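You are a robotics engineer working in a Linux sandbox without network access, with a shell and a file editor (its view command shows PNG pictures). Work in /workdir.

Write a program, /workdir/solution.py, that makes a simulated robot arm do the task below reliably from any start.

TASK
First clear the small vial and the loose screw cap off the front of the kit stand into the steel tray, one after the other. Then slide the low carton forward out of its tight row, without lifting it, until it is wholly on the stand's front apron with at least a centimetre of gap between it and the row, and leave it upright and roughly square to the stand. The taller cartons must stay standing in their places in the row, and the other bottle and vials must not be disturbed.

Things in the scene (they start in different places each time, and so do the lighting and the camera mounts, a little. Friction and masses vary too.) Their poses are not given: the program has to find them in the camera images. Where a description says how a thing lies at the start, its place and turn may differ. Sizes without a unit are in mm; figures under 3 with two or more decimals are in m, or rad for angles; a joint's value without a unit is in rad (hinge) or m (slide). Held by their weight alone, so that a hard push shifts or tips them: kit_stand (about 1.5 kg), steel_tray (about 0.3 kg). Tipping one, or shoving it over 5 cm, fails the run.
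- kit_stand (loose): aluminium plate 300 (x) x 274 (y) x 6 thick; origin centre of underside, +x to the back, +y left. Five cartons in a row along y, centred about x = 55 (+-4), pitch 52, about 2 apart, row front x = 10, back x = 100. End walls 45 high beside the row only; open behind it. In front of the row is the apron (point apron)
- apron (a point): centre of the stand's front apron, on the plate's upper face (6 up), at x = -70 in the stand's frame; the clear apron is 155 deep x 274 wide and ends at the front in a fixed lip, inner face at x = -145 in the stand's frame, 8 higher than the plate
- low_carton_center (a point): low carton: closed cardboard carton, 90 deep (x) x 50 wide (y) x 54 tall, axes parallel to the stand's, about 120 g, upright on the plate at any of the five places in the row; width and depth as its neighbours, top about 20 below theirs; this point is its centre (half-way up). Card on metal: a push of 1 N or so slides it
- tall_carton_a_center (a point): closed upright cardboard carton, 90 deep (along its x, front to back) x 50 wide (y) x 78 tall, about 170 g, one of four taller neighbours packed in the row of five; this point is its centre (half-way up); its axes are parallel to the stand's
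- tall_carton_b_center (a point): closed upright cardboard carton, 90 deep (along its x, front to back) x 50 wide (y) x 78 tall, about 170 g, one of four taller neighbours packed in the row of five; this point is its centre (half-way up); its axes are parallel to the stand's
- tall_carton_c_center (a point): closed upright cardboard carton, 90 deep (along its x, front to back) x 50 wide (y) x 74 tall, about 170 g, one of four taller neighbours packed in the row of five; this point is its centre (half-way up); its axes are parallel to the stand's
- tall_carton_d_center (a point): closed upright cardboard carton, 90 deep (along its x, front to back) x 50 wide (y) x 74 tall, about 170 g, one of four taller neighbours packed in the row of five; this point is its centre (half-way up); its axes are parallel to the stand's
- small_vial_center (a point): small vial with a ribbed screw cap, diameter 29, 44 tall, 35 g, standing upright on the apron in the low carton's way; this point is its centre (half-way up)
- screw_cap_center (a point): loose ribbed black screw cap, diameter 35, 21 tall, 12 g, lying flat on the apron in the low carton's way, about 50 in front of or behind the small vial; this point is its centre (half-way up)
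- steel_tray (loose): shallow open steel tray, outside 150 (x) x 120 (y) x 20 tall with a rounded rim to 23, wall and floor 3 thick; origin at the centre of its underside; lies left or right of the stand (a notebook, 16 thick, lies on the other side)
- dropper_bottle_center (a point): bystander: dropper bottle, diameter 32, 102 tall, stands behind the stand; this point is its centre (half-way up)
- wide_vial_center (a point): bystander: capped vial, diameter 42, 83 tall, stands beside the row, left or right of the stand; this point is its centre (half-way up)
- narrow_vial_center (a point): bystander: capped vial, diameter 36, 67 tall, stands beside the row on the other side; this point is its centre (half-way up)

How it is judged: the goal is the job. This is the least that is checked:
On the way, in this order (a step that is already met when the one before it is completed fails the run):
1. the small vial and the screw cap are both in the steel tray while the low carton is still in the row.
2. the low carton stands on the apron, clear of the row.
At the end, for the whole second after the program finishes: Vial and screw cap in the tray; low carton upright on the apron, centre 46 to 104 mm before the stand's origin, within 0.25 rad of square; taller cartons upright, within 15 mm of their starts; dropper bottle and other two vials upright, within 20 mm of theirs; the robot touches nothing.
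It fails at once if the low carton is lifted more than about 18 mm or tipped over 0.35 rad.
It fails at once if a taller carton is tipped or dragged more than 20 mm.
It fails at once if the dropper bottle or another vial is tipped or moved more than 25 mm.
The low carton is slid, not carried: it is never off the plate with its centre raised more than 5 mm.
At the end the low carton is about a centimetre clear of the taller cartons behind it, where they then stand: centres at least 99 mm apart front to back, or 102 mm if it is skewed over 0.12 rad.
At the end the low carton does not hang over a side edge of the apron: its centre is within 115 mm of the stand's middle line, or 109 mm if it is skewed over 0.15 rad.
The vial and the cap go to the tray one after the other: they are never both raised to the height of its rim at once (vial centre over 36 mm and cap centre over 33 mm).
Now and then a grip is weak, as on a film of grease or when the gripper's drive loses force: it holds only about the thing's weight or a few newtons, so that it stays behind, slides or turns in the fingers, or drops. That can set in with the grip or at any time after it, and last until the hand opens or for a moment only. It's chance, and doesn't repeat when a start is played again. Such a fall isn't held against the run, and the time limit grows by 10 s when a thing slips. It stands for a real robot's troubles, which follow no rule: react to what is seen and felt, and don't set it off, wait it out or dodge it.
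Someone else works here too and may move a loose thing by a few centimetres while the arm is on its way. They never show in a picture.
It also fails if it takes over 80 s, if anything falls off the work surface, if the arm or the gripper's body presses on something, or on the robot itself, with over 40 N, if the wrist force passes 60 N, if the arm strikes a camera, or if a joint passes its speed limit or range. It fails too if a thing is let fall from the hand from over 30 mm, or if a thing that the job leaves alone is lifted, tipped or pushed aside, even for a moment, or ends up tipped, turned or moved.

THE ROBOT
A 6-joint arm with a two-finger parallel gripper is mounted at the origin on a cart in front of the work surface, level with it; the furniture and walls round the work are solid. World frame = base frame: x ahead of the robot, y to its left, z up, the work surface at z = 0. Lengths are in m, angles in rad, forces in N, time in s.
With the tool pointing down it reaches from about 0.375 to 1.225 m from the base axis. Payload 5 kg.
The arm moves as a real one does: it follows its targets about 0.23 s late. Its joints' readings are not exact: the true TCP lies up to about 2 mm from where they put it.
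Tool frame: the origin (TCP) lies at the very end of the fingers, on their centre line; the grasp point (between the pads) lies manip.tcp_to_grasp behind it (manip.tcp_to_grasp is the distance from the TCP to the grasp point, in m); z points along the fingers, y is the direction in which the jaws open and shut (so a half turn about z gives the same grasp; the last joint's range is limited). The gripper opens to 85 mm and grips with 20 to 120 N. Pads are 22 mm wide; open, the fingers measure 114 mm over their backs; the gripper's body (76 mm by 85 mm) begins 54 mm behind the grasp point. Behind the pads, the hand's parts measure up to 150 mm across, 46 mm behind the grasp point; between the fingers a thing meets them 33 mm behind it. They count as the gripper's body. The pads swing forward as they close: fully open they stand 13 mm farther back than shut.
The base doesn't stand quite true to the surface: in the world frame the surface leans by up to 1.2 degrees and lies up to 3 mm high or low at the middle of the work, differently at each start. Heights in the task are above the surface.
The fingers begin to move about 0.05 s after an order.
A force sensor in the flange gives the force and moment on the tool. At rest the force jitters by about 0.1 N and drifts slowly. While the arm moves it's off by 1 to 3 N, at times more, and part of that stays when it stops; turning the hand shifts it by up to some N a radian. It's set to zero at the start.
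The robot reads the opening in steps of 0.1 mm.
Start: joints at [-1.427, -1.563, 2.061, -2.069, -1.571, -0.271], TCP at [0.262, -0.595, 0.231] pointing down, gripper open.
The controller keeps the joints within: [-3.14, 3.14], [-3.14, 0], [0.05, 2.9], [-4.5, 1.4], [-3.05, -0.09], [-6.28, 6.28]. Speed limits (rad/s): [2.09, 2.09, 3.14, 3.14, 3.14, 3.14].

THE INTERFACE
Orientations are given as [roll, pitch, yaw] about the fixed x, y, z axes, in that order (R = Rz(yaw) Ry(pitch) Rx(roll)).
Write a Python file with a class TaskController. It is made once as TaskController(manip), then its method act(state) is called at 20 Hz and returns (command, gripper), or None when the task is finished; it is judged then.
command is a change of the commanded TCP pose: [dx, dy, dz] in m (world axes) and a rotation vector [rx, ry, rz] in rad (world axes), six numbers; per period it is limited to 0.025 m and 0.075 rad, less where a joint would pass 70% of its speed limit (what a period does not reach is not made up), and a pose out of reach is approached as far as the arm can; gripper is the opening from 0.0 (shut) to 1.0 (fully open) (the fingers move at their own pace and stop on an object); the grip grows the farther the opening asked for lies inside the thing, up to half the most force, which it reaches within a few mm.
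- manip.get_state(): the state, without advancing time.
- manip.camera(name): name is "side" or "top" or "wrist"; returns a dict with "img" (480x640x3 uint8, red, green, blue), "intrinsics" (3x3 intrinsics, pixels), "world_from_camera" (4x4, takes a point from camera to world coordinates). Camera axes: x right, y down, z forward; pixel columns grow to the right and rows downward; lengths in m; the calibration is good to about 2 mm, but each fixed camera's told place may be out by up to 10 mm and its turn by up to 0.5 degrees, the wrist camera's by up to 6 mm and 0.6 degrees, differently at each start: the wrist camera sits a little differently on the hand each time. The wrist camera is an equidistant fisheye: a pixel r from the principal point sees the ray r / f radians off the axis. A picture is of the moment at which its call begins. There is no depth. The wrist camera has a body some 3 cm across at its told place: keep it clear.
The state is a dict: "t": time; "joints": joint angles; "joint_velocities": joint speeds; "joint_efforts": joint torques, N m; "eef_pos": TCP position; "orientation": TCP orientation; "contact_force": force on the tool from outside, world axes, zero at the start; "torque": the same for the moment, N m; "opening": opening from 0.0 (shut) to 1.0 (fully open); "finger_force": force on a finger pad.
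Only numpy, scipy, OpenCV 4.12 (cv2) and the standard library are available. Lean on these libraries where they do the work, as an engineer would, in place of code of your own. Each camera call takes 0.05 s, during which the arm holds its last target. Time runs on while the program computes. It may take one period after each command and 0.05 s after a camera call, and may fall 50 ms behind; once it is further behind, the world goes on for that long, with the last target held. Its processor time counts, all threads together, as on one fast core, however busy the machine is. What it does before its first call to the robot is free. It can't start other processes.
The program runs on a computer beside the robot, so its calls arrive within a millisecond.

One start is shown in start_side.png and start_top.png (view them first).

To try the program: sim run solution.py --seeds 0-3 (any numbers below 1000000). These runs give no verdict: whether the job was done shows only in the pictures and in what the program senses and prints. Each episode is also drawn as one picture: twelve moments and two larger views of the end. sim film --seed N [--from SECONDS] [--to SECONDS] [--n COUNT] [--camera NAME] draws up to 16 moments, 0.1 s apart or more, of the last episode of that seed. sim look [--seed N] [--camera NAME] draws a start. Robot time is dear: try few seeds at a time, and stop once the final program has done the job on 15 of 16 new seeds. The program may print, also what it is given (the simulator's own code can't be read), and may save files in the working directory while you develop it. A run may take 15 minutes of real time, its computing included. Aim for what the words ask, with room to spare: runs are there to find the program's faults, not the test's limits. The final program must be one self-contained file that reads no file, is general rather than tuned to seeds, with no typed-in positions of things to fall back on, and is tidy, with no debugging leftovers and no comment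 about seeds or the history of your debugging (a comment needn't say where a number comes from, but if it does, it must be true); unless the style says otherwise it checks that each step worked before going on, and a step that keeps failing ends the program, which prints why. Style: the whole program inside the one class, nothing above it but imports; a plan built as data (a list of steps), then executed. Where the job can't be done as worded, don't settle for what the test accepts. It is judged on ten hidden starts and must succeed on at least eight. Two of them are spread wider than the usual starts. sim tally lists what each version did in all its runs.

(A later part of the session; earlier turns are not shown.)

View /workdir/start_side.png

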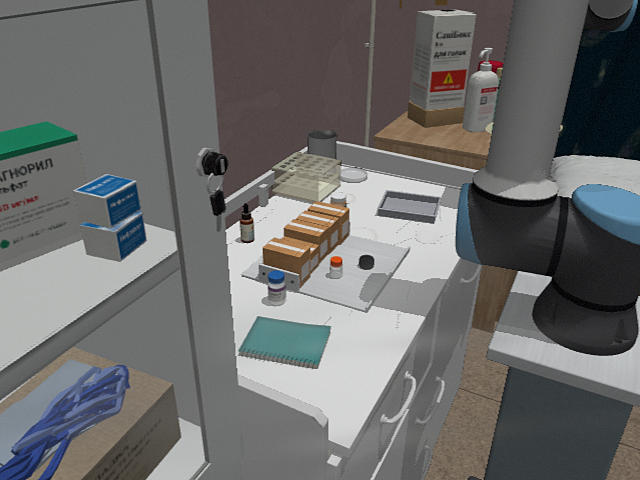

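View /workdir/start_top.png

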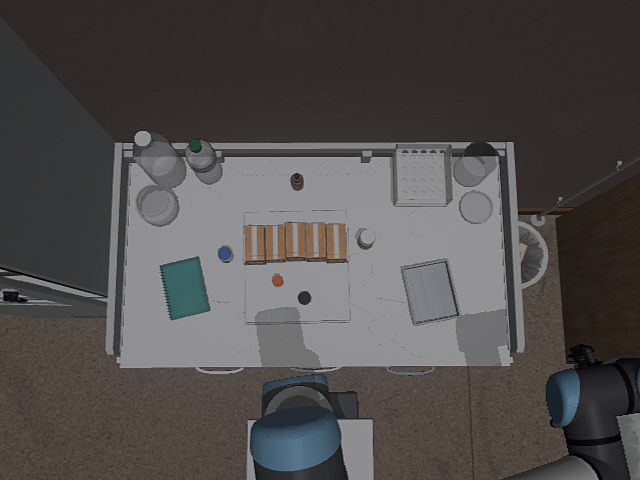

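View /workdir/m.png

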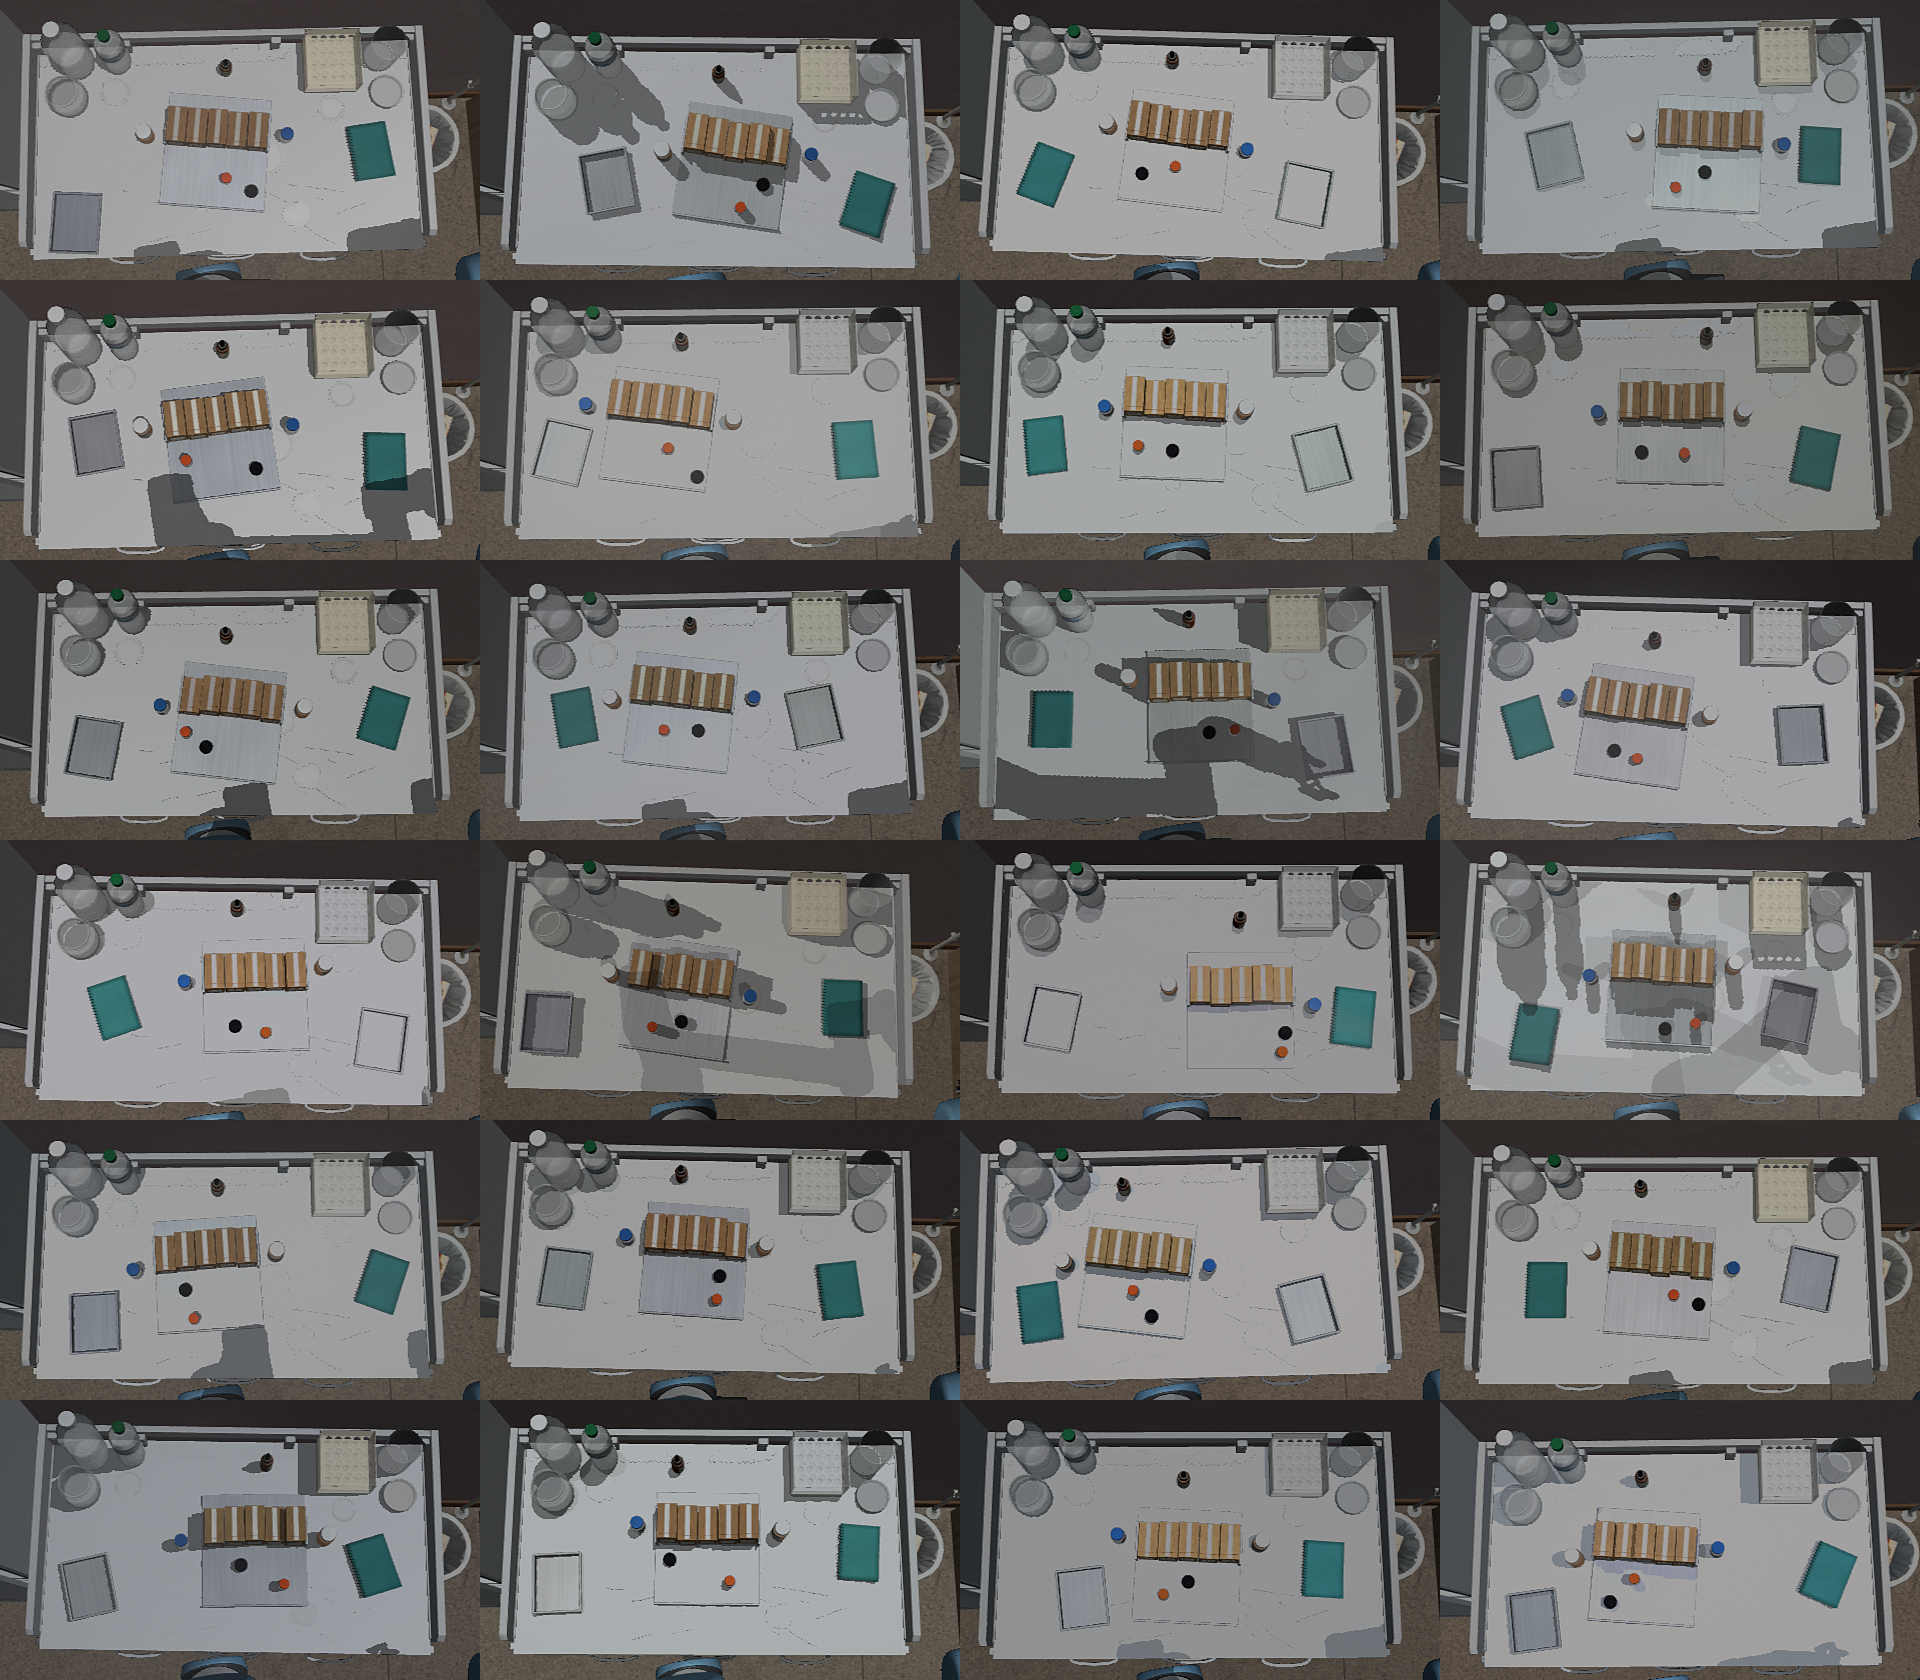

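```bash
cd /workdir; cat > solution.py <<'E'
from types import SimpleNamespace

import cv2
import numpy as np
from scipy.optimize import least_squares
from scipy.spatial.transform import Rotation


class TaskController:
    """Clears the vial and the cap into the tray, then pushes the low carton out of its row.

    The plan is a list of steps. Each step is a generator that yields one arm command per
    period, checks its own result, and raises StepFailed if it has to be tried again.

    Places are kept in the work frame: the stand's frame as first measured, with z = 0 on the
    work surface. A planar pose is (x, y, yaw). Lengths are in m, angles in rad, forces in N.
    """

    class StepFailed(Exception):
        """A step did not have the result it should."""

    PERIOD = 0.05
    STROKE = 0.085                  # widest opening of the jaws
    SAFE_Z = 0.105                  # the finger tips pass over the cartons and vials
    CARRY_Z = 0.070                 # a thing clears the tray's rim even if it slid in the grip
    NEAREST_REACH = 0.38
    ENOUGH_ROOM = 0.016

    PLATE = 0.006
    PLATE_HALF = (0.150, 0.137)
    ROW_X = 0.055
    ROW_Y = 0.052 * np.arange(-2, 3)
    CARTON_HALF = (0.045, 0.025)
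    CARTON_HEIGHTS = np.array([0.054, 0.074, 0.074, 0.078, 0.078])
    GOAL_X = -0.072                 # where the low carton's centre should end
    PUSH_DEPTH = 0.021              # finger tips below the low carton's top
    FINGER = 0.008                  # thickness of a finger at its tip
    TRAY_HALF = (0.075, 0.060)
    TRAY_WALL = 0.003
    TRAY_RIM = 0.023
    BYSTANDERS = ((0.021, 0.083), (0.018, 0.067))       # radius, height

    # mark: height of the middle of the coloured part; grip: height of the finger tips;
    # slot: preferred place along the tray.
    THINGS = {
        "vial": SimpleNamespace(width=0.029, height=0.044, mark=0.038, grip=0.022, slot=0.032),
        "cap": SimpleNamespace(width=0.035, height=0.021, mark=0.0105, grip=0.005, slot=-0.030),
    }

    def __init__(self, manip):
        self.manip = manip
        self.state = manip.get_state()
        self.target = self.tool_pose()          # commanded TCP pose, world frame
        self.jaws = self.STROKE                 # commanded opening
        self.work = np.eye(4)                   # world from work frame
        self.mount = np.eye(4)                  # correction to the wrist camera's told pose
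        self.stand = np.zeros(3)
        self.cartons = None                     # planar pose of each carton
        self.tops = None                        # height of each carton's top
        self.low = None                         # index of the low carton
        self.tray = None
        self.bystanders = []
        self.seen = {}                          # latest sighting of the vial and the cap
        plan = [
            {"name": "survey the scene", "do": self.survey, "args": (), "tries": 2},
            {"name": "put the vial in the tray", "do": self.transfer, "args": ("vial",), "tries": 4},
            {"name": "put the cap in the tray", "do": self.transfer, "args": ("cap",), "tries": 4},
            {"name": "slide the low carton out", "do": self.slide_carton, "args": (), "tries": 3},
        ]
        self.commands = self.execute(plan)

    def act(self, state):
        self.state = state
        command = next(self.commands, None)
        return None if command is None else (command, self.jaws / self.STROKE)

    def execute(self, plan):
        for step in plan:
            for _ in range(step["tries"]):
                try:
                    yield from step["do"](*step["args"])
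                except self.StepFailed as why:
                    self.say(f"could not {step['name']}: {why}")
                    yield from self.rise()
                else:
                    self.say(f"done: {step['name']}")
                    break
            else:
                self.say(f"giving up: failed {step['tries']} times to {step['name']}")
                return

    def say(self, text):
        print(f"[{self.state['t']:5.1f} s] {text}")

    # ------------------------------------------------------------------ steps

    def survey(self):
        """Find the stand, calibrate the wrist camera on the cartons, then find the rest."""
        self.work, self.mount = np.eye(4), np.eye(4)
        overview = self.look("top")
        self.work = self.find_row(overview, (0.6, 0.0), (0.3, 0.5))
        views = []
        for camera, yaw, tilt in (((self.ROW_X, -0.05, 0.40), -1.57, 0.20),
                                  ((self.ROW_X, 0.10, 0.34), -0.30, -0.35),
                                  ((0.035, 0.0, 0.41), 0.0, 0.0)):
            yield from self.move(self.viewpoint(camera, yaw, tilt), speed=0.45)
            views.append(self.look())
        overview_work = self.work
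        self.work = self.work @ self.find_row(views[-1], (self.ROW_X, 0.0), (0.13, 0.22))
        for _ in range(2):
            self.calibrate(views)
        # The top camera's error is mostly a shift, which shows in where it put the stand.
        overview.pose[:3, 3] += self.work[:3, 3] - overview_work[:3, 3]
        self.tray = self.find_tray_anywhere(overview)
        self.bystanders = self.find_bystanders(views[1:] + [overview])
        for name in self.THINGS:
            for view in (overview, views[0], views[-1]):
                self.sight(name, view, (-0.07, 0.0), (0.10, 0.16))
        self.say(f"the low carton is number {self.low + 1} from the right")

    def transfer(self, name):
        """Move one thing into the tray and see that it is there."""
        if name not in self.seen:
            yield from self.search(name)
        if self.in_tray(name):
            return
        grasp = yield from self.pick(name)
        try:
            yield from self.place(name, grasp)
        except self.StepFailed:
            yield from self.let_go(name)
            raise
        yield from self.rise()
        del self.seen[name]
        view = self.look()
        if not self.sight(name, view, self.where()[:2], (0.09, 0.09)):
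            yield from self.search(name)
        if not self.in_tray(name):
            raise self.StepFailed("it is not in the tray")

    def pick(self, name):
        """Come down on a thing in stages, looking again at each, and grip it."""
        thing = self.THINGS[name]
        stage = 0
        for _ in range(8):
            grasp = self.choose_grasp(name)
            self.jaws = grasp.opening
            x, y, yaw = grasp.pose
            z = (self.SAFE_Z, grasp.base + thing.height + 0.020)[stage]
            yield from self.move(self.down(x, y, z, yaw), speed=(0.35, 0.15)[stage])
            if not self.sight(name, self.look(), (x, y), (0.08, 0.08)):
                del self.seen[name]
                raise self.StepFailed("it is not where it was seen")
            shift = np.linalg.norm(self.seen[name].xy - (x, y))
            if shift > (0.012, 0.006)[stage]:
                self.say(f"the {name} is {shift * 1000:.0f} mm from where it was expected")
                yield from self.rise()
                stage = 0
            elif stage == 0:
                stage = 1
            else:
                break
        else:
            raise self.StepFailed("it does not keep still")
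        x, y = self.seen[name].xy
        yield from self.move(self.down(x, y, z - 0.012, yaw), speed=0.10, settle=False)
        if (yield from self.move(self.down(x, y, grasp.z, yaw), speed=0.06, guard=8.0)):
            raise self.StepFailed("the fingers met something on the way down")
        yield from self.set_jaws(thing.width - 0.010)
        if self.state["finger_force"] < 1.0 and not self.is_open_to(thing.width, 0.004):
            yield from self.set_jaws(0.010)
        grasp.width = self.state["opening"] * self.STROKE
        if not min(thing.width, thing.height) - 0.004 < grasp.width < thing.width + 0.005:
            yield from self.set_jaws(grasp.opening)
            raise self.StepFailed(f"the jaws stopped at {grasp.width * 1000:.0f} mm")
        return grasp

    def place(self, name, grasp):
        """Carry the gripped thing low to the tray and set it down there."""
        def check_grip():
            if self.state["opening"] * self.STROKE < grasp.width - 0.005:
                raise self.StepFailed("it slipped out of the fingers")

        x, y, _, yaw = self.where()
        yield from self.move(self.down(x, y, self.CARRY_Z, yaw), speed=0.12, check=check_grip)
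        for _ in range(4):
            x, y, yaw = self.choose_slot(name, grasp)
            route = [self.down(*xy, self.CARRY_Z, yaw) for xy in self.choose_route((x, y))]
            yield from self.move(*route, speed=0.18, check=check_grip)
            shift = self.track_tray(self.look())
            if shift < 0.012:
                break
            self.say(f"the tray is {shift * 1000:.0f} mm from where it was expected")
        else:
            raise self.StepFailed("the tray does not keep still")
        x, y, yaw = self.choose_slot(name, grasp)
        floor = self.TRAY_WALL + grasp.z - grasp.base
        yield from self.move(self.down(x, y, self.CARRY_Z, yaw), check=check_grip)
        yield from self.move(self.down(x, y, floor + 0.022, yaw), speed=0.10, settle=False,
                             check=check_grip)
        yield from self.move(self.down(x, y, floor + 0.001, yaw), speed=0.025, guard=5.0,
                             check=check_grip)
        yield from self.set_jaws(grasp.width + 0.012)

    def let_go(self, name):
        """After a failed carry: set the thing down if it is still held, and forget its place."""
        thing = self.THINGS[name]
        self.seen.pop(name, None)
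        yield from self.halt()
        if self.state["finger_force"] > 5.0 and self.state["opening"] * self.STROKE > 0.015:
            x, y, _, yaw = self.where()
            yield from self.move(self.down(x, y, thing.grip, yaw), speed=0.03, guard=5.0)
        yield from self.set_jaws(thing.width + 0.012)

    def search(self, name):
        """Look for a thing from above: here first, then over the apron and the tray."""
        yield from self.rise()
        self.jaws = self.STROKE
        here = self.where()[:2]
        apron = self.to_parent(self.stand, (-0.07, 0.0))
        for xy in (here, self.tray[:2], apron, (apron + self.tray[:2]) / 2):
            yield from self.move(self.viewpoint((*xy, 0.40), -1.57))
            view = self.look()
            if np.linalg.norm(xy - self.tray[:2]) < 0.10:
                self.track_tray(view)
            if self.sight(name, view, xy, (0.22, 0.22)):
                return
        raise self.StepFailed(f"the {name} is nowhere to be seen")

    def slide_carton(self):
        """Push the low carton out from behind with the shut fingers, and square it if need be."""
        self.jaws = 0.0
        yield from self.inspect_cartons()
        x, y, skew = self.low_carton_on_stand()
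        if x > self.GOAL_X + 0.012:
            yield from self.push_carton()
            yield from self.inspect_cartons()
            x, y, skew = self.low_carton_on_stand()
        if x < self.GOAL_X + 0.012 and not self.lies_square(y, skew):
            yield from self.square_carton()
            yield from self.inspect_cartons()
            x, y, skew = self.low_carton_on_stand()
        report = f"the low carton is at x {x * 1000:.0f} mm, y {y * 1000:.0f} mm, skew {skew:.2f}"
        if not (-0.100 < x < self.GOAL_X + 0.012 and self.lies_square(y, skew)):
            raise self.StepFailed(report)
        self.say(report)

    def push_carton(self):
        x, y, _ = self.low_carton_on_stand()
        behind = self.CARTON_HALF[0] + self.FINGER
        start = self.to_parent(self.stand, (x + behind + 0.008, y))
        end = self.to_parent(self.stand, (self.GOAL_X + behind, y))
        back_off = self.to_parent(self.stand, (self.GOAL_X + behind + 0.008, y))
        z = self.tops[self.low] - self.PUSH_DEPTH
        yaw = self.stand[2] - np.pi / 2         # the hand's narrow side fits between the neighbours
        yield from self.set_jaws(0.0)
        yield from self.move(self.down(*start, self.SAFE_Z, yaw))
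        if (yield from self.move(self.down(*start, z, yaw), speed=0.06, guard=7.0)):
            raise self.StepFailed("the fingers met something behind the carton")
        jammed = yield from self.move(self.down(*end, z, yaw), speed=0.05, guard=9.0)
        if jammed:
            raise self.StepFailed("the carton jammed")
        yield from self.move(self.down(*back_off, z, yaw), speed=0.06)
        yield from self.rise()

    def square_carton(self):
        """Take the carton by its sides where it stands and slide it square."""
        x, y, yaw = self.cartons[self.low]
        goal = self.to_parent(self.stand, (self.GOAL_X, self.ROW_Y[self.low]))
        z = self.tops[self.low] - self.PUSH_DEPTH
        yield from self.set_jaws(0.075)
        yield from self.move(self.down(x, y, self.SAFE_Z, yaw))
        if (yield from self.move(self.down(x, y, z, yaw), speed=0.06, guard=7.0)):
            raise self.StepFailed("the fingers met something beside the carton")
        yield from self.set_jaws(2 * self.CARTON_HALF[1] - 0.002)
        yield from self.move(self.down(*goal, z, self.stand[2]), speed=0.03, guard=12.0)
        yield from self.set_jaws(0.070)
        yield from self.rise()

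    def inspect_cartons(self):
        """Look down on the low carton and its neighbours and measure them afresh."""
        x, y, _ = self.cartons[self.low]
        spot = (x + self.ROW_X) / 2, y
        yield from self.move(self.viewpoint((*spot, 0.33), self.stand[2] - np.pi / 2))
        self.track_cartons(self.look())

    def low_carton_on_stand(self):
        carton = self.cartons[self.low]
        return (*self.to_local(self.stand, carton[:2]), carton[2] - self.stand[2])

    def lies_square(self, y, skew):
        corner = abs(y) + self.CARTON_HALF[1] + self.CARTON_HALF[0] * abs(skew)
        return abs(skew) < 0.09 and corner < self.PLATE_HALF[1]

    def in_tray(self, name):
        inside = np.abs(self.to_local(self.tray, self.seen[name].xy))
        return bool(np.all(inside < np.array(self.TRAY_HALF) - 0.008))

    # ------------------------------------------------------------------ choosing poses

    def obstacles(self, ignore):
        """Upright rounded boxes: (planar pose, half length, half width, rounding, height)."""
        def on(frame, x, y):
            return (*self.to_parent(frame, (x, y)), frame[2])

        length, width = self.TRAY_HALF
        wall = self.TRAY_WALL / 2
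        boxes = [(on(self.stand, self.ROW_X, 0), 0.049, self.PLATE_HALF[1], 0, self.tops.max()),
                 (on(self.stand, -0.1475, 0), 0.0025, self.PLATE_HALF[1], 0, self.PLATE + 0.008)]
        for sign in (-1, 1):
            boxes.append((on(self.tray, sign * (length - wall), 0), 0, width, 0.003, self.TRAY_RIM))
            boxes.append((on(self.tray, 0, sign * (width - wall)), length, 0, 0.003, self.TRAY_RIM))
        # Furniture may stand right beside the tray, on its side away from the stand.
        outboard = self.tray[1] + np.sign(self.tray[1]) * (width + 0.025)
        boxes.append(((self.tray[0], outboard, 0), 0.10, 0, 0.005, 0.09))
        boxes += [((*xy, 0), 0, 0, radius, height) for xy, radius, height in self.bystanders]
        for name, seen in self.seen.items():
            thing = self.THINGS[name]
            if name != ignore:
                lying = seen.axis is not None
                boxes.append(((*seen.xy, seen.axis if lying else 0), 0.024 * lying, 0,
                              thing.width / 2, seen.base + thing.height))
        return boxes

    def clearance(self, points, ignore):
        """Distance from each point to the nearest obstacle, negative inside one."""
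        nearest = np.full(points.shape[:-1], np.inf)
        for pose, length, width, rounding, height in self.obstacles(ignore):
            out = np.abs(self.to_local(pose, points[..., :2])) - (length, width)
            flat = np.linalg.norm(np.maximum(out, 0), axis=-1) + np.minimum(out.max(-1), 0) - rounding
            above = points[..., 2] - height
            gap = np.hypot(np.maximum(flat, 0), np.maximum(above, 0))
            nearest = np.minimum(nearest, gap + np.minimum(np.maximum(flat, above), 0))
        return nearest

    @staticmethod
    def hand_points(opening):
        """Points on the hand's outside: (along the pads, across the jaws, above the tips)."""
        jaw = opening / 2
        profile = ((0.011, jaw, 0.0), (0.011, jaw + 0.010, 0.0), (0.011, jaw + 0.010, 0.018),
                   (0.014, jaw + 0.015, 0.036), (0.020, jaw / 2 + 0.042, 0.052),
                   (0.020, jaw / 4 + 0.064, 0.065), (0.040, 0.040, 0.073), (0.040, 0.015, 0.073))
        return np.array([(i * x, j * y, z) for x, y, z in profile
                         for i in (-1, 0, 1) for j in (-1, 1)])

    def roomiest(self, poses, costs, shape, z, ignore):
        """The cheapest of the planar poses that leave the most room, up to enough, round shape."""
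        cos, sin = np.cos(poses[:, 2:]), np.sin(poses[:, 2:])
        x, y, up = shape.T
        points = np.stack(np.broadcast_arrays(poses[:, :1] + cos * x - sin * y,
                                              poses[:, 1:2] + sin * x + cos * y, z + up), axis=-1)
        room = self.clearance(points, ignore).min(axis=1)
        best = np.argmax(np.minimum(room, self.ENOUGH_ROOM) - costs)
        return poses[best], room[best]

    @staticmethod
    def hand_yaw(yaw):
        """The equivalent hand yaw, modulo a half turn, that keeps the camera away from the arm."""
        return (yaw + 1.8) % np.pi - 1.8

    def choose_grasp(self, name):
        """The roomiest grasp; a narrower opening and a higher grip are used only when cramped."""
        thing, seen = self.THINGS[name], self.seen[name]
        lying = seen.axis is not None
        yaws = self.hand_yaw(np.array([seen.axis]) if lying else np.radians(np.arange(0, 180, 10)))
        poses = np.column_stack([np.tile(seen.xy, (len(yaws), 1)), yaws])
        options = []
        for spare, higher in ((0.026, 0.0), (0.016, 0.0), (0.016, 0.005), (0.010, 0.008)):
            z = seen.base + (0.005 if lying else thing.grip) + higher
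            opening = thing.width + spare
            pose, room = self.roomiest(poses, 0.002 * np.abs(yaws), self.hand_points(opening), z, name)
            options.append(SimpleNamespace(pose=pose, z=z, base=seen.base, opening=opening,
                                           lying=lying, room=room))
            if room > 0.006:
                break
        return max(options, key=lambda option: option.room)

    def choose_slot(self, name, grasp):
        """Hand pose for setting the held thing down in the tray."""
        thing = self.THINGS[name]
        along, across, turn = (a.ravel() for a in np.meshgrid(
            np.linspace(-0.04, 0.04, 11), np.linspace(-0.024, 0.024, 7), np.radians([0, 45, 90, 135])))
        yaws = self.hand_yaw(self.tray[2] + turn)
        poses = np.column_stack([self.to_parent(self.tray, np.column_stack([along, across])), yaws])
        costs = 0.1 * np.hypot(along - thing.slot, across) + 0.003 * np.abs(yaws - self.tray[2])
        ring = np.radians(np.arange(0, 360, 30))
        length = thing.mark if grasp.lying else thing.width / 2
        held = np.column_stack([length * np.cos(ring), thing.width / 2 * np.sin(ring), 0 * ring])
        shape = np.vstack([self.hand_points(grasp.width + 0.012), held])
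        z = self.TRAY_WALL + grasp.z - grasp.base
        return self.roomiest(poses, costs, shape, z, name)[0]

    def choose_route(self, goal):
        """Shortest way to goal, with at most one corner, that keeps off the tall things."""
        start, goal = self.where()[:2], np.array(goal)
        middle = (start + goal) / 2
        if np.linalg.norm(goal - start) < 0.02:
            return [goal]
        steps = np.linspace(-0.16, 0.16, 17)
        corners = middle + np.stack(np.meshgrid(steps, steps), axis=-1).reshape(-1, 1, 2)
        part = np.linspace(0, 1, 16)[:, None]
        paths = np.concatenate([start + part * (corners - start),
                                corners + part * (goal - corners)], axis=1)
        paths = np.dstack([paths, np.zeros(paths.shape[:2])])
        room = np.full(paths.shape[:2], np.inf)
        for pose, length, width, rounding, height in self.obstacles(None):
            if height > self.CARRY_Z - 0.010:
                out = np.abs(self.to_local(pose, paths[..., :2])) - (length, width)
                room = np.minimum(room, np.linalg.norm(np.maximum(out, 0), axis=-1) - rounding)
        radius = np.linalg.norm(self.transform(self.work, paths)[..., :2], axis=-1)
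        trouble = np.maximum(0.065 - room, 0) + np.maximum(self.NEAREST_REACH - radius, 0)
        strides = np.linalg.norm(np.diff(paths, axis=1), axis=-1)
        costs = (strides * (1 + 200 * trouble[:, 1:])).sum(axis=1)
        costs += 0.01 * np.linalg.norm(corners[:, 0] - middle, axis=1)
        return [corners[np.argmin(costs), 0], goal]

    def level_at(self, xy):
        """Height of what a thing at xy stands on."""
        if np.all(np.abs(self.to_local(self.stand, xy)) < self.PLATE_HALF):
            return self.PLATE
        if np.all(np.abs(self.to_local(self.tray, xy)) < self.TRAY_HALF):
            return self.TRAY_WALL
        return 0.0

    # ------------------------------------------------------------------ seeing

    def look(self, camera="wrist"):
        shot = self.manip.camera(camera)
        rgb = shot["img"].astype(np.float32)
        red, _, blue = cv2.split(rgb)
        view = SimpleNamespace(rgb=rgb, warmth=(red - blue) / (red + blue + 20),
                               intrinsics=np.array(shot["intrinsics"]), wrist=camera == "wrist",
                               pose=np.array(shot["world_from_camera"]),
                               clear=np.ones(red.shape, np.float32))
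        if view.wrist:                          # blank out the hand, but for the gap in the jaws
            jaw = self.state["opening"] * self.STROKE / 2
            tips = self.transform(np.linalg.inv(self.work) @ self.tool_pose(),
                                  np.array([(0.011, -jaw, 0), (0.011, jaw, 0)]))
            (left, row), (right, _) = self.project(view, tips).astype(int)
            view.clear[row - 12:] = 0
            if self.state["finger_force"] < 1.0:
                view.clear[row - 12:row + 70, left + 6:right - 6] = 1
            else:
                view.clear[row - 50:, left - 10:right + 10] = 0
        return view

    def camera_pose(self, view, mount=None):
        """Work frame from camera frame."""
        pose = np.linalg.inv(self.work) @ view.pose
        return pose @ (self.mount if mount is None else mount) if view.wrist else pose

    def project(self, view, points, mount=None):
        local = self.transform(np.linalg.inv(self.camera_pose(view, mount)), points)
        if view.wrist:
            off_axis = np.maximum(np.hypot(local[..., 0], local[..., 1]), 1e-9)
            scale = np.arctan2(off_axis, local[..., 2]) / off_axis
        else:
            scale = 1 / local[..., 2]
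        return local[..., :2] * scale[..., None] * np.diag(view.intrinsics)[:2] + view.intrinsics[:2, 2]

    def rectify(self, view, image, pose, half, z, step):
        """The image as it falls on a level rectangle round pose: columns along x, rows along y.

        Also returns where the picture shows that rectangle, and the map from pixels to places.
        """
        count = np.round(np.array(half) / step)
        x, y = np.meshgrid(*(step * np.arange(-n, n + 1) for n in count))
        places = self.to_parent(pose, np.dstack([x, y]))
        pixels = self.project(view, np.dstack([places, np.full(x.shape, z)])).astype(np.float32)
        patch = cv2.remap(image, pixels, None, cv2.INTER_LINEAR, borderMode=cv2.BORDER_REPLICATE)
        clear = cv2.remap(view.clear, pixels, None, cv2.INTER_NEAREST) > 0
        return patch, clear, lambda pixel: self.to_parent(pose, (np.array(pixel) - count) * step)

    @staticmethod
    def disc(size):
        return cv2.getStructuringElement(cv2.MORPH_ELLIPSE, (size, size))

    def find_row(self, view, centre, half):
        """Rough pose of the stand, as a matrix, from the brown block of its cartons."""
        step = 0.002
        rgb, clear, place = self.rectify(view, view.rgb, (*centre, 0), half, 0.078, step)
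        hue, saturation, _ = cv2.split(cv2.cvtColor(rgb, cv2.COLOR_RGB2HSV))
        card = ((hue > 18) & (hue < 55) & (saturation > 0.33) & clear).astype(np.uint8)
        card = cv2.morphologyEx(card, cv2.MORPH_OPEN, self.disc(3))
        card = cv2.morphologyEx(card, cv2.MORPH_CLOSE, np.ones((13, 3), np.uint8))
        card = cv2.morphologyEx(card, cv2.MORPH_OPEN, self.disc(31))
        for contour in cv2.findContours(card, cv2.RETR_EXTERNAL, cv2.CHAIN_APPROX_NONE)[0]:
            middle, sides, angle = cv2.minAreaRect(contour)
            if 0.07 < min(sides) * step < 0.135 and 0.22 < max(sides) * step < 0.31:
                yaw = np.radians(angle + 90 * (sides[0] > sides[1]))
                row = (*place(middle), (yaw + np.pi / 2) % np.pi - np.pi / 2)
                return self.matrix((*self.to_parent(row, (-self.ROW_X, 0)), 0), (0, 0, row[2]))
        raise self.StepFailed("the row of cartons is not to be seen")

    def find_tape(self, view, carton, z, slack=0.012):
        """Front and back end of the white tape on a carton's top near the given pose, or None."""
        step = 0.0005
        warmth, clear, place = self.rectify(view, view.warmth, carton,
                                            (0.053 + slack, 0.034), z, step)
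        smooth = cv2.blur(warmth, (3, 9))
        flanks = np.minimum(np.roll(smooth, 21, axis=0), np.roll(smooth, -21, axis=0))
        contrast = flanks - cv2.blur(warmth, (3, 17))
        contrast[:26], contrast[-26:] = 0, 0
        # The tape's centre line, from the contrast's centre across it in each column.
        across = cv2.blur(contrast, (15, 5))
        peaks, strength = across.argmax(axis=0), across.max(axis=0)
        level = np.percentile(strength, 75)
        columns = np.flatnonzero(strength > 0.8 * level)
        if level < 0.10 or len(columns) * step < 0.05:
            return None
        rows = np.arange(len(warmth))[:, None]
        weight = (np.maximum(across - 0.5 * level, 0) * (np.abs(rows - peaks) < 20))[:, columns]
        middles = (weight * rows).sum(axis=0) / weight.sum(axis=0)
        dx, dy, x0, y0 = cv2.fitLine(np.float32(np.column_stack([columns, middles])),
                                     cv2.DIST_L1, 0, 0.01, 0.01).ravel()
        line = y0 + (np.arange(warmth.shape[1]) - x0) * dy / dx
        if line.min() < 0 or line.max() > len(warmth) - 1:
            return None
        # Its ends, where the contrast along that line falls to half.
        on_line = np.round(line).astype(int), np.arange(len(line))
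        profile = np.minimum(contrast[on_line], level) - level / 2
        total = np.cumsum(profile)
        back = np.argmax(total - np.minimum.accumulate(total))
        front = np.argmin(total[:back + 1])
        if (front < 4 or back > len(line) - 5 or not clear[on_line][front - 4:back + 5].all()
                or not 0.075 < (back - front) * step < 0.102):
            return None
        return np.array([(*place((end + 0.5, line[end])), z) for end in (front, back)])

    def calibrate(self, views):
        """Fit the camera's mount and the cartons' tapes to all views; refit the work frame."""
        if self.tops is None:
            cartons = np.array([(self.ROW_X, y, 0) for y in self.ROW_Y])
            tops = np.full(5, self.PLATE + self.CARTON_HEIGHTS.mean())
        else:
            cartons, tops = self.cartons, self.tops
        sightings = []
        for view in views:
            tapes = [self.find_tape(view, carton, top) for carton, top in zip(cartons, tops)]
            found = [i for i, tape in enumerate(tapes) if tape is not None]
            if len(found) < 3:
                raise self.StepFailed("too few cartons show in a picture")
            sightings.append((view, found, self.project(view, np.array([tapes[i] for i in found]))))
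        if np.bincount(np.concatenate([s[1] for s in sightings]), minlength=5).min() < 2:
            raise self.StepFailed("a carton shows in fewer than two pictures")

        def unpack(values):
            return self.matrix(values[:3], values[3:6]), values[6:].reshape(5, 2, 3)

        def errors(values):
            mount, ends = unpack(values)
            misses = [(self.project(view, ends[found], mount) - pixels).ravel() / 0.5
                      for view, found, pixels in sightings]
            slopes = ends[:, 1, 2] - ends[:, 0, 2]
            return np.concatenate(misses + [values[:3] / 0.004, values[3:6] / 0.007,
                                            (slopes - slopes.mean()) / 0.0002])

        guess = [(*self.to_parent(carton, (end * self.CARTON_HALF[0], 0)), top)
                 for carton, top in zip(cartons, tops) for end in (-1, 1)]
        fit = least_squares(errors, np.r_[np.zeros(6), np.ravel(guess)], loss="soft_l1", x_scale=0.001)
        self.mount, ends = unpack(fit.x)

        # The tops' heights, less the cartons' own, lie in one plane only for the true order.
        middles = ends.mean(axis=1)
        along = (ends[:, 1] - ends[:, 0]).mean(axis=0)
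        orders = self.CARTON_HEIGHTS[np.array(list(np.ndindex(*[3] * 5))) * 2 - 0]
        orders = orders[np.all(np.isclose(np.sort(orders), self.CARTON_HEIGHTS), axis=1)]
        lines, misfits = np.polyfit(middles[:, 1], (middles[:, 2] - orders).T, 1, full=True)[:2]
        best = np.argmin(misfits)
        if np.sqrt(misfits[best] / 5) > 0.003:
            raise self.StepFailed("the cartons' heights do not come out as they should")
        self.tops = self.PLATE + orders[best]
        self.low = int(np.argmin(self.tops))
        normal = np.array([-along[2] / along[0], -lines[0, best], 1.0])
        axes = Rotation.align_vectors([normal / np.linalg.norm(normal), along / np.linalg.norm(along)],
                                      [(0, 0, 1), (1, 0, 0)])[0]
        origin = middles.mean(axis=0) - axes.apply((self.ROW_X, 0, self.tops.mean()))
        frame = self.matrix(origin, axes.as_rotvec())
        self.work = self.work @ frame
        self.cartons = np.array([self.tape_pose(tape)
                                 for tape in self.transform(np.linalg.inv(frame), ends)])

    @staticmethod
    def tape_pose(tape):
        along = tape[1] - tape[0]
        return np.array([*tape.mean(axis=0)[:2], np.arctan2(along[1], along[0])])

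    def track_cartons(self, view):
        """Measure the low carton anywhere along its lane."""
        lane = self.ROW_Y[self.low]
        for x in (self.ROW_X, self.GOAL_X, -0.03, 0.01):
            guess = (*self.to_parent(self.stand, (x, lane)), self.stand[2])
            tape = self.find_tape(view, guess, self.tops[self.low], slack=0.03)
            if tape is not None:
                self.cartons[self.low] = self.tape_pose(tape)
                return
        raise self.StepFailed("the low carton is not to be seen in its lane")

    def edge_field(self, views, centre, half, z, step):
        """Direction of the edges on a level rectangle, as a doubled angle, strong or faint alike."""
        field = 0
        for view in views:
            shade = np.log(view.rgb + 25)
            patch, clear, place = self.rectify(view, shade, (*centre, 0), half, z, step)
            dx, dy = (cv2.Sobel(patch, cv2.CV_32F, *order, scale=1 / 8) for order in ((1, 0), (0, 1)))
            weight = cv2.erode(clear.astype(np.uint8), self.disc(5)) / (
                (dx * dx + dy * dy).mean(axis=2) + 0.02 ** 2)
            field = field + np.dstack([(dx * dx - dy * dy).mean(axis=2),
                                       (2 * dx * dy).mean(axis=2)]) * weight[..., None]
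        return cv2.GaussianBlur(np.float32(field / len(views)), (0, 0), 0.8), place

    def match_outline(self, field, outline, yaw, step):
        """How well an outline of (x, y, normal's angle) points fits at each pixel of field."""
        pixels = np.round(self.to_parent((0, 0, yaw), outline[:, :2]) / step).astype(int)
        reach = np.abs(pixels).max()
        score = 0
        for channel, wave in enumerate((np.cos, np.sin)):
            kernel = np.zeros((2 * reach + 1,) * 2, np.float32)
            np.add.at(kernel, (pixels[:, 1] + reach, pixels[:, 0] + reach),
                      wave(2 * (outline[:, 2] + yaw)) / len(outline))
            score = score + cv2.filter2D(field[..., channel], -1, kernel, borderType=cv2.BORDER_CONSTANT)
        return score

    def match_tray(self, view, centre, half, yaws, allowed):
        """Best pose of the tray's rim in a rectangle, and its score; allowed limits the places."""
        step = 0.002
        field, place = self.edge_field([view], centre, half, self.TRAY_RIM - 0.002, step)
        length, width = np.array(self.TRAY_HALF) - self.TRAY_WALL / 2
        outline = np.array([(x, side * (width + d), np.pi / 2) for side in (-1, 1) for d in (-step, step)
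                            for x in np.arange(-length, length, step)]
                           + [(side * (length + d), y, 0) for side in (-1, 1) for d in (-step, step)
                              for y in np.arange(-width, width, step)])
        mask = allowed(place(np.dstack(np.indices(field.shape[:2])[::-1]))).astype(np.uint8)
        found = []
        for yaw in yaws:
            _, score, _, pixel = cv2.minMaxLoc(self.match_outline(field, outline, yaw, step), mask)
            found.append((np.array([*place(pixel), yaw]), score))
        return max(found, key=lambda match: match[1])

    def find_tray_anywhere(self, view):
        """The tray lies beside the stand, on the side that the coloured notebook does not."""
        rgb, _, _ = self.rectify(view, view.rgb, (-0.04, 0, 0), (0.17, 0.55), 0.016, 0.005)
        teal = rgb[..., 1] > 1.4 * rgb[..., 0] + 10
        right, left = (part.sum() for part in np.array_split(teal, 2))
        side = 1 if right > left else -1
        pose, score = self.match_tray(
            view, (-0.04, side * 0.38), (0.30, 0.27), np.radians(np.arange(-90, 90, 4)),
            lambda xy: (np.abs(xy[..., 0] + 0.04) < 0.21) & (np.abs(xy[..., 1]) > 0.20))
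        if score < 0.25:
            raise self.StepFailed("the tray is not to be seen")
        return pose

    def track_tray(self, view):
        """Measure the tray afresh, along with what lies in it; returns how far it has moved."""
        before = self.tray
        pose, score = self.match_tray(view, before[:2], (0.16, 0.16),
                                      before[2] + np.radians(np.arange(-24, 25, 2)),
                                      lambda xy: np.linalg.norm(xy - before[:2], axis=-1) < 0.07)
        if score < 0.10:
            raise self.StepFailed("the tray is not where it was seen")
        contents = [name for name in self.seen if self.in_tray(name)]
        self.tray = pose
        for name in contents:
            xy = self.to_parent(pose, self.to_local(before, self.seen[name].xy))
            self.seen[name].xy = xy
            self.sight(name, view, xy, (0.07, 0.07))
        return np.linalg.norm(pose[:2] - before[:2])

    def find_bystanders(self, views):
        """The vial at either end of the row, by the circle of its cap: (place, radius, height)."""
        step, ring = 0.0015, np.radians(np.arange(0, 360, 5))
        found = []
        for side in (-1, 1):
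            matches = []
            for radius, height in self.BYSTANDERS:
                field, place = self.edge_field(views, (0.04, side * 0.205), (0.12, 0.065), height, step)
                outline = np.column_stack([radius * np.cos(ring), radius * np.sin(ring), ring])
                _, score, _, pixel = cv2.minMaxLoc(self.match_outline(field, outline, 0, step))
                matches.append((score, (place(pixel), radius, height)))
            found.append(max(matches, key=lambda match: match[0])[1])
        return found

    def sight(self, name, view, centre, half):
        """Look for the vial's orange top or the black cap near centre, and note it if found."""
        thing, step = self.THINGS[name], 0.001
        level = self.level_at(centre)
        rgb, clear, place = self.rectify(view, view.rgb, (*centre, 0), half, level + thing.mark, step)
        hue, saturation, value = cv2.split(cv2.cvtColor(cv2.blur(rgb, (3, 3)), cv2.COLOR_RGB2HSV))
        if name == "vial":
            masks = [((hue < 22) | (hue > 350)) & (saturation > 0.45) & (value > 45)]
        else:
            grey = saturation * value < 22
            masks = [(value < limit) & grey for limit in (42, 56, 72, 90, 110)]
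        hidden = cv2.dilate(np.uint8(~clear), self.disc(3))
        camera = self.camera_pose(view)[:3, 3]
        for mask in masks:
            mask = cv2.morphologyEx(np.uint8(mask & clear), cv2.MORPH_CLOSE, self.disc(3))
            mask = cv2.morphologyEx(mask, cv2.MORPH_OPEN, self.disc(7))
            found = []
            for contour in cv2.findContours(mask, cv2.RETR_EXTERNAL, cv2.CHAIN_APPROX_NONE)[0]:
                if hidden[contour[:, 0, 1], contour[:, 0, 0]].any():
                    continue
                short, long = np.sort(cv2.minAreaRect(contour)[1]) + 1
                moments = cv2.moments(contour)
                solid = moments["m00"] > 0.62 * short * long
                least = 0.008 if name == "vial" else 0.019
                if not (solid and least < short * step < 1.3 * thing.width
                        and 0.72 * thing.width < long * step < 1.6 * thing.width):
                    continue
                xy = place((moments["m10"] / moments["m00"], moments["m01"] / moments["m00"]))
                if self.to_local(self.stand, xy)[0] > 0.16:
                    continue                    # the dropper bottle is brown and black too
                axis = None
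                if name == "vial" and view.wrist and short * step < 0.0235:
                    axis = np.arctan2(2 * moments["mu11"], moments["mu20"] - moments["mu02"]) / 2 + np.pi / 2
                base = self.level_at(xy)
                z = base + (thing.mark if axis is None else thing.width / 2)
                xy = camera[:2] + (xy - camera[:2]) * (camera[2] - z) / (camera[2] - level - thing.mark)
                found.append(SimpleNamespace(xy=xy, base=base, axis=axis))
            if found:
                self.seen[name] = min(found, key=lambda seen: np.linalg.norm(seen.xy - centre))
                return True
        return False

    # ------------------------------------------------------------------ moving

    def tool_pose(self):
        turn = Rotation.from_euler("xyz", self.state["orientation"])
        return self.matrix(self.state["eef_pos"], turn.as_rotvec())

    def where(self):
        """Commanded x, y, z and yaw of the hand in the work frame."""
        pose = np.linalg.inv(self.work) @ self.target
        return np.array([*pose[:3, 3], np.arctan2(pose[1, 0], pose[0, 0])])

    def down(self, x, y, z, yaw, tilt=0.0):
        """World pose of the hand pointing down at a place, or tilted from that about x."""
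        return self.work @ self.matrix((x, y, z), Rotation.from_euler("xzx", (np.pi, yaw, tilt)).as_rotvec())

    def viewpoint(self, camera, yaw, tilt=0.0):
        """Hand pose that puts the wrist camera at a place."""
        return self.down(*camera, yaw, tilt) @ self.matrix((-0.068, -0.019, 0.142), (0, 0, 0))

    def step_to(self, pose):
        turn = Rotation.from_matrix(pose[:3, :3] @ self.target[:3, :3].T).as_rotvec()
        command = np.r_[pose[:3, 3] - self.target[:3, 3], turn]
        self.target = pose
        return command

    def move(self, *poses, speed=0.30, guard=None, settle=True, check=None):
        """Move smoothly through positions to the last pose; True if a force over guard stopped it."""
        points = np.array([pose[:3, 3] for pose in (self.target, *poses)])
        marks = np.r_[0, np.cumsum(np.linalg.norm(np.diff(points, axis=0), axis=1) + 1e-9)]
        first = Rotation.from_matrix(self.target[:3, :3])
        turn = (Rotation.from_matrix(poses[-1][:3, :3]) * first.inv()).as_rotvec()
        cruise = int(np.ceil(max(marks[-1] / speed, np.linalg.norm(turn) / 1.2) / self.PERIOD))
        ramp = 3 if speed < 0.1 else 6
        progress = np.cumsum(np.convolve(np.ones(cruise), np.ones(ramp))) / (cruise * ramp)
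        resting = np.array(self.state["contact_force"])
        for tick in range(len(progress) + 20 * settle):
            part = progress[min(tick, len(progress) - 1)]
            position = [np.interp(part * marks[-1], marks, axis) for axis in points.T]
            yield self.step_to(self.matrix(position, (Rotation.from_rotvec(part * turn) * first).as_rotvec()))
            if check:
                check()
            if guard and np.linalg.norm(self.state["contact_force"] - resting) > guard:
                yield from self.halt()
                return True
            if tick >= len(progress) and self.has_arrived():
                break
        return False

    def has_arrived(self):
        error = np.linalg.inv(self.target) @ self.tool_pose()
        return (np.linalg.norm(error[:3, 3]) < 0.001
                and Rotation.from_matrix(error[:3, :3]).magnitude() < 0.005)

    def halt(self):
        """Take the target back to where the hand is."""
        pose = self.tool_pose()
        for _ in range(5):
            gap = pose[:3, 3] - self.target[:3, 3]
            nearer = self.target.copy()
            nearer[:3, 3] += gap * min(1.0, 0.02 / (np.linalg.norm(gap) + 1e-9))
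            yield self.step_to(nearer)

    def rise(self):
        x, y, z, yaw = self.where()
        if z < self.SAFE_Z - 0.001:
            yield from self.move(self.down(x, y, self.SAFE_Z, yaw), speed=0.20)

    def is_open_to(self, opening, tolerance):
        return abs(self.state["opening"] * self.STROKE - opening) < tolerance

    def set_jaws(self, opening):
        """Order an opening and wait until the fingers have stopped."""
        self.jaws = opening
        openings = []
        while len(openings) < 4 or (np.ptp(openings[-3:]) > 0.003 and len(openings) < 40):
            yield np.zeros(6)
            openings.append(self.state["opening"])

    # ------------------------------------------------------------------ geometry

    @staticmethod
    def matrix(position, rotation_vector):
        pose = np.eye(4)
        pose[:3, :3] = Rotation.from_rotvec(rotation_vector).as_matrix()
        pose[:3, 3] = position
        return pose

    @staticmethod
    def transform(pose, points):
        return points @ pose[:3, :3].T + pose[:3, 3]

    @staticmethod
    def to_parent(frame, points):
        cos, sin = np.cos(frame[2]), np.sin(frame[2])
        return np.asarray(points) @ np.array([(cos, sin), (-sin, cos)]) + frame[:2]

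    @staticmethod
    def to_local(frame, points):
        cos, sin = np.cos(frame[2]), np.sin(frame[2])
        return (np.asarray(points) - frame[:2]) @ np.array([(cos, -sin), (sin, cos)])
E
cat > dev/off1.py <<'E'
import sys,glob,pickle,time,numpy as np,cv2
sys.path.insert(0,'.')
import solution
from solution import TaskController as TC
from scipy.spatial.transform import Rotation as R
np.set_printoptions(precision=2,suppress=True,linewidth=200)
ls=solution.least_squares
def ls2(*a,**k):
    r=ls(*a,**k); print('  rms px',np.sqrt(np.mean(r.fun[:-11]**2))*.5,'n',(len(r.fun)-11)//4,'max',abs(r.fun[:-11]).max()*.5,'nfev',r.nfev); return r
solution.least_squares=ls2
class M:
    def get_state(s): return s.st
    def camera(s,n): return s.c
def look(t,e):
    t.manip.c=e[2]; t.state=e[1]; return t.look(e[0])
for f in sorted(glob.glob('data/a_*')):
    L,tr=pickle.load(open(f,'rb')); m=M(); m.st=L[0][1]; t=TC(m)
    t0=time.time()
    ov=look(t,L[0]); t.work=t.find_row(ov,(.6,0),(.3,.5)); w0=t.work
    V=[look(t,L[i]) for i in (2,9,5)]
    t.work=t.work@t.find_row(V[-1],(.055,0),(.13,.22))
    for _ in range(2):
        t.calibrate(V); print(t.mount[:3,3]*1e3,np.degrees(R.from_matrix(t.mount[:3,:3]).as_rotvec()),t.work[:3,3]*1e3,np.degrees(R.from_matrix(t.work[:3,:3]).as_rotvec()),t.tops*1e3)
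    print((t.cartons*1e3).T,time.time()-t0)
    ov.pose[:3,3]+=t.work[:3,3]-w0[:3,3]
    t.tray=t.find_tray_anywhere(ov); print('tray',t.tray*1e3,time.time()-t0)
    print([(b[0]*1e3,b[1]) for b in t.find_bystanders(V[1:]+[ov])])
    for n in t.THINGS:
        print(n,[(t.seen[n].xy*1e3,t.seen[n].axis) if t.sight(n,v,(-.07,0),(.1,.16)) else None for v in [ov]+V+[look(t,L[6])]])
E
python3 dev/off1.py
```

```text
  rms px 0.11205935520770995 n 12 max 0.36845565522088464 nfev 26
[ 4.02 -1.85 -0.47] [0.12 0.21 0.17] [526.99  37.79   2.8 ] [0.36 0.63 8.03] [60. 84. 80. 84. 80.]
  rms px 0.11814225738196749 n 12 max 0.3340703612997231 nfev 14
[ 4.57 -2.49 -0.6 ] [0.08 0.12 0.19] [527.41  37.62   1.18] [0.28 0.67 8.  ] [60. 84. 80. 84. 80.]
[[  56.09   54.18   54.21   52.87   57.65]
 [-104.44  -51.79    0.02   52.06  104.15]
 [   0.06    0.28    0.03   -0.07   -0.29]] 0.3088874816894531
tray [-128.   -350.   -174.53] 0.6329255104064941
[(array([  59.5, -190. ]), 0.018), (array([ 53.5, 178. ]), 0.018)]
vial [(array([-96.64,  -1.25]), None), (array([-99.71,  -0.63]), None), None, (array([-99.75,  -0.76]), None), None]
cap [(array([-50.39, -41.73]), None), (array([-52.4 , -41.55]), None), (array([-52.51, -41.98]), None), (array([-52.66, -41.59]), None), (array([-52.87, -41.94]), None)]
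  rms px 0.06304128484710493 n 11 max 0.2094315873747803 nfev 19
[0.52 0.94 0.26] [0.05 0.11 0.04] [540.77  20.06  -0.28] [ 0.23  0.46 -6.65] [84. 80. 60. 84. 80.]
  rms px 0.0641295944270526 n 11 max 0.25826608371500015 nfev 13
[0.39 0.34 0.09] [-0.05  0.14  0.04] [540.73  20.19  -0.54] [ 0.31  0.61 -6.64] [84. 80. 60. 84. 80.]
[[  56.17   52.84   54.18   56.94   54.87]
 [-103.9   -51.79   -0.16   51.99  103.87]
 [  -0.33    0.69   -1.35    0.07    0.92]] 0.2776341438293457
tray [-120.   -426.    104.72] 0.6008172035217285
[(array([   1., -181.]), 0.018), (array([ 65.5, 182.5]), 0.018)]
vial [(array([-79.88, -90.2 ]), None), (array([-81.22, -91.  ]), None), (array([-81.12, -91.37]), None), None, None]
cap [(array([-64.85,  34.37]), None), None, (array([-67.5 ,  33.33]), None), (array([-67.31,  33.94]), None), (array([-67.9 ,  35.11]), None)]
  rms px 0.06096222952710582 n 12 max 0.20521193053912157 nfev 23
[0.35 0.06 0.02] [0.02 0.17 0.02] [549.55  47.19   0.35] [ 0.88 -1.3   1.71] [80. 84. 60. 80. 84.]
  rms px 0.0658033246743029 n 12 max 0.2535237269370043 nfev 15
[0.11 0.03 0.01] [0.03 0.23 0.05] [549.88  47.01  -0.12] [ 0.71 -1.49  1.67] [80. 84. 60. 80. 84.]
[[  58.6    56.02   53.17   54.74   52.47]
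 [-104.    -51.94   -0.07   51.99  104.01]
 [   0.24    1.61   -0.61   -0.42   -0.82]] 0.36147260665893555
tray [ -94.    328.   -174.53] 0.6825129985809326
[(array([  23.5, -178. ]), 0.018), (array([ 29.5, 178. ]), 0.021)]
vial [(array([-60.67, -16.35]), None), (array([-65.41, -17.92]), None), (array([-65.47, -18.54]), None), (array([-65.57, -18.12]), None), (array([-66.06, -18.08]), None)]
cap [(array([-94.06,  70.11]), None), None, (array([-98.72,  67.63]), None), (array([-98.87,  68.  ]), None), None]
  rms px 0.1036794148944015 n 12 max 0.38943363833527656 nfev 24
[-0.25 -3.8  -0.79] [ 0.05 -0.11 -0.05] [559.68  79.86   0.65] [ 0.97 -0.37 -7.  ] [60. 84. 80. 84. 80.]
  rms px 0.08178429755020018 n 12 max 0.4494719044377291 nfev 15
[-0.31 -4.   -0.81] [ 0.03 -0.1  -0.02] [559.71  79.8    0.44] [ 0.92 -0.29 -7.02] [60. 84. 80. 84. 80.]
[[  52.95   54.32   55.68   58.49   53.57]
 [-103.6   -51.84    0.02   51.78  103.64]
 [  -0.36   -0.42    0.2    -0.02    0.6 ]] 0.2764885425567627
tray [  32.   -436.    314.16] 0.5989880561828613
[(array([  35.5, -182.5]), 0.018), (array([ 16. , 176.5]), 0.018)]
vial [(array([-67.4 , -93.12]), None), (array([-69.15, -92.48]), None), (array([-68.47, -91.59]), None), None, None]
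cap [(array([-108.31,  -28.87]), None), (array([-109.73,  -28.57]), None), (array([-109.25,  -28.46]), None), (array([-109.25,  -28.73]), None), (array([-110.38,  -28.8 ]), None)]
```

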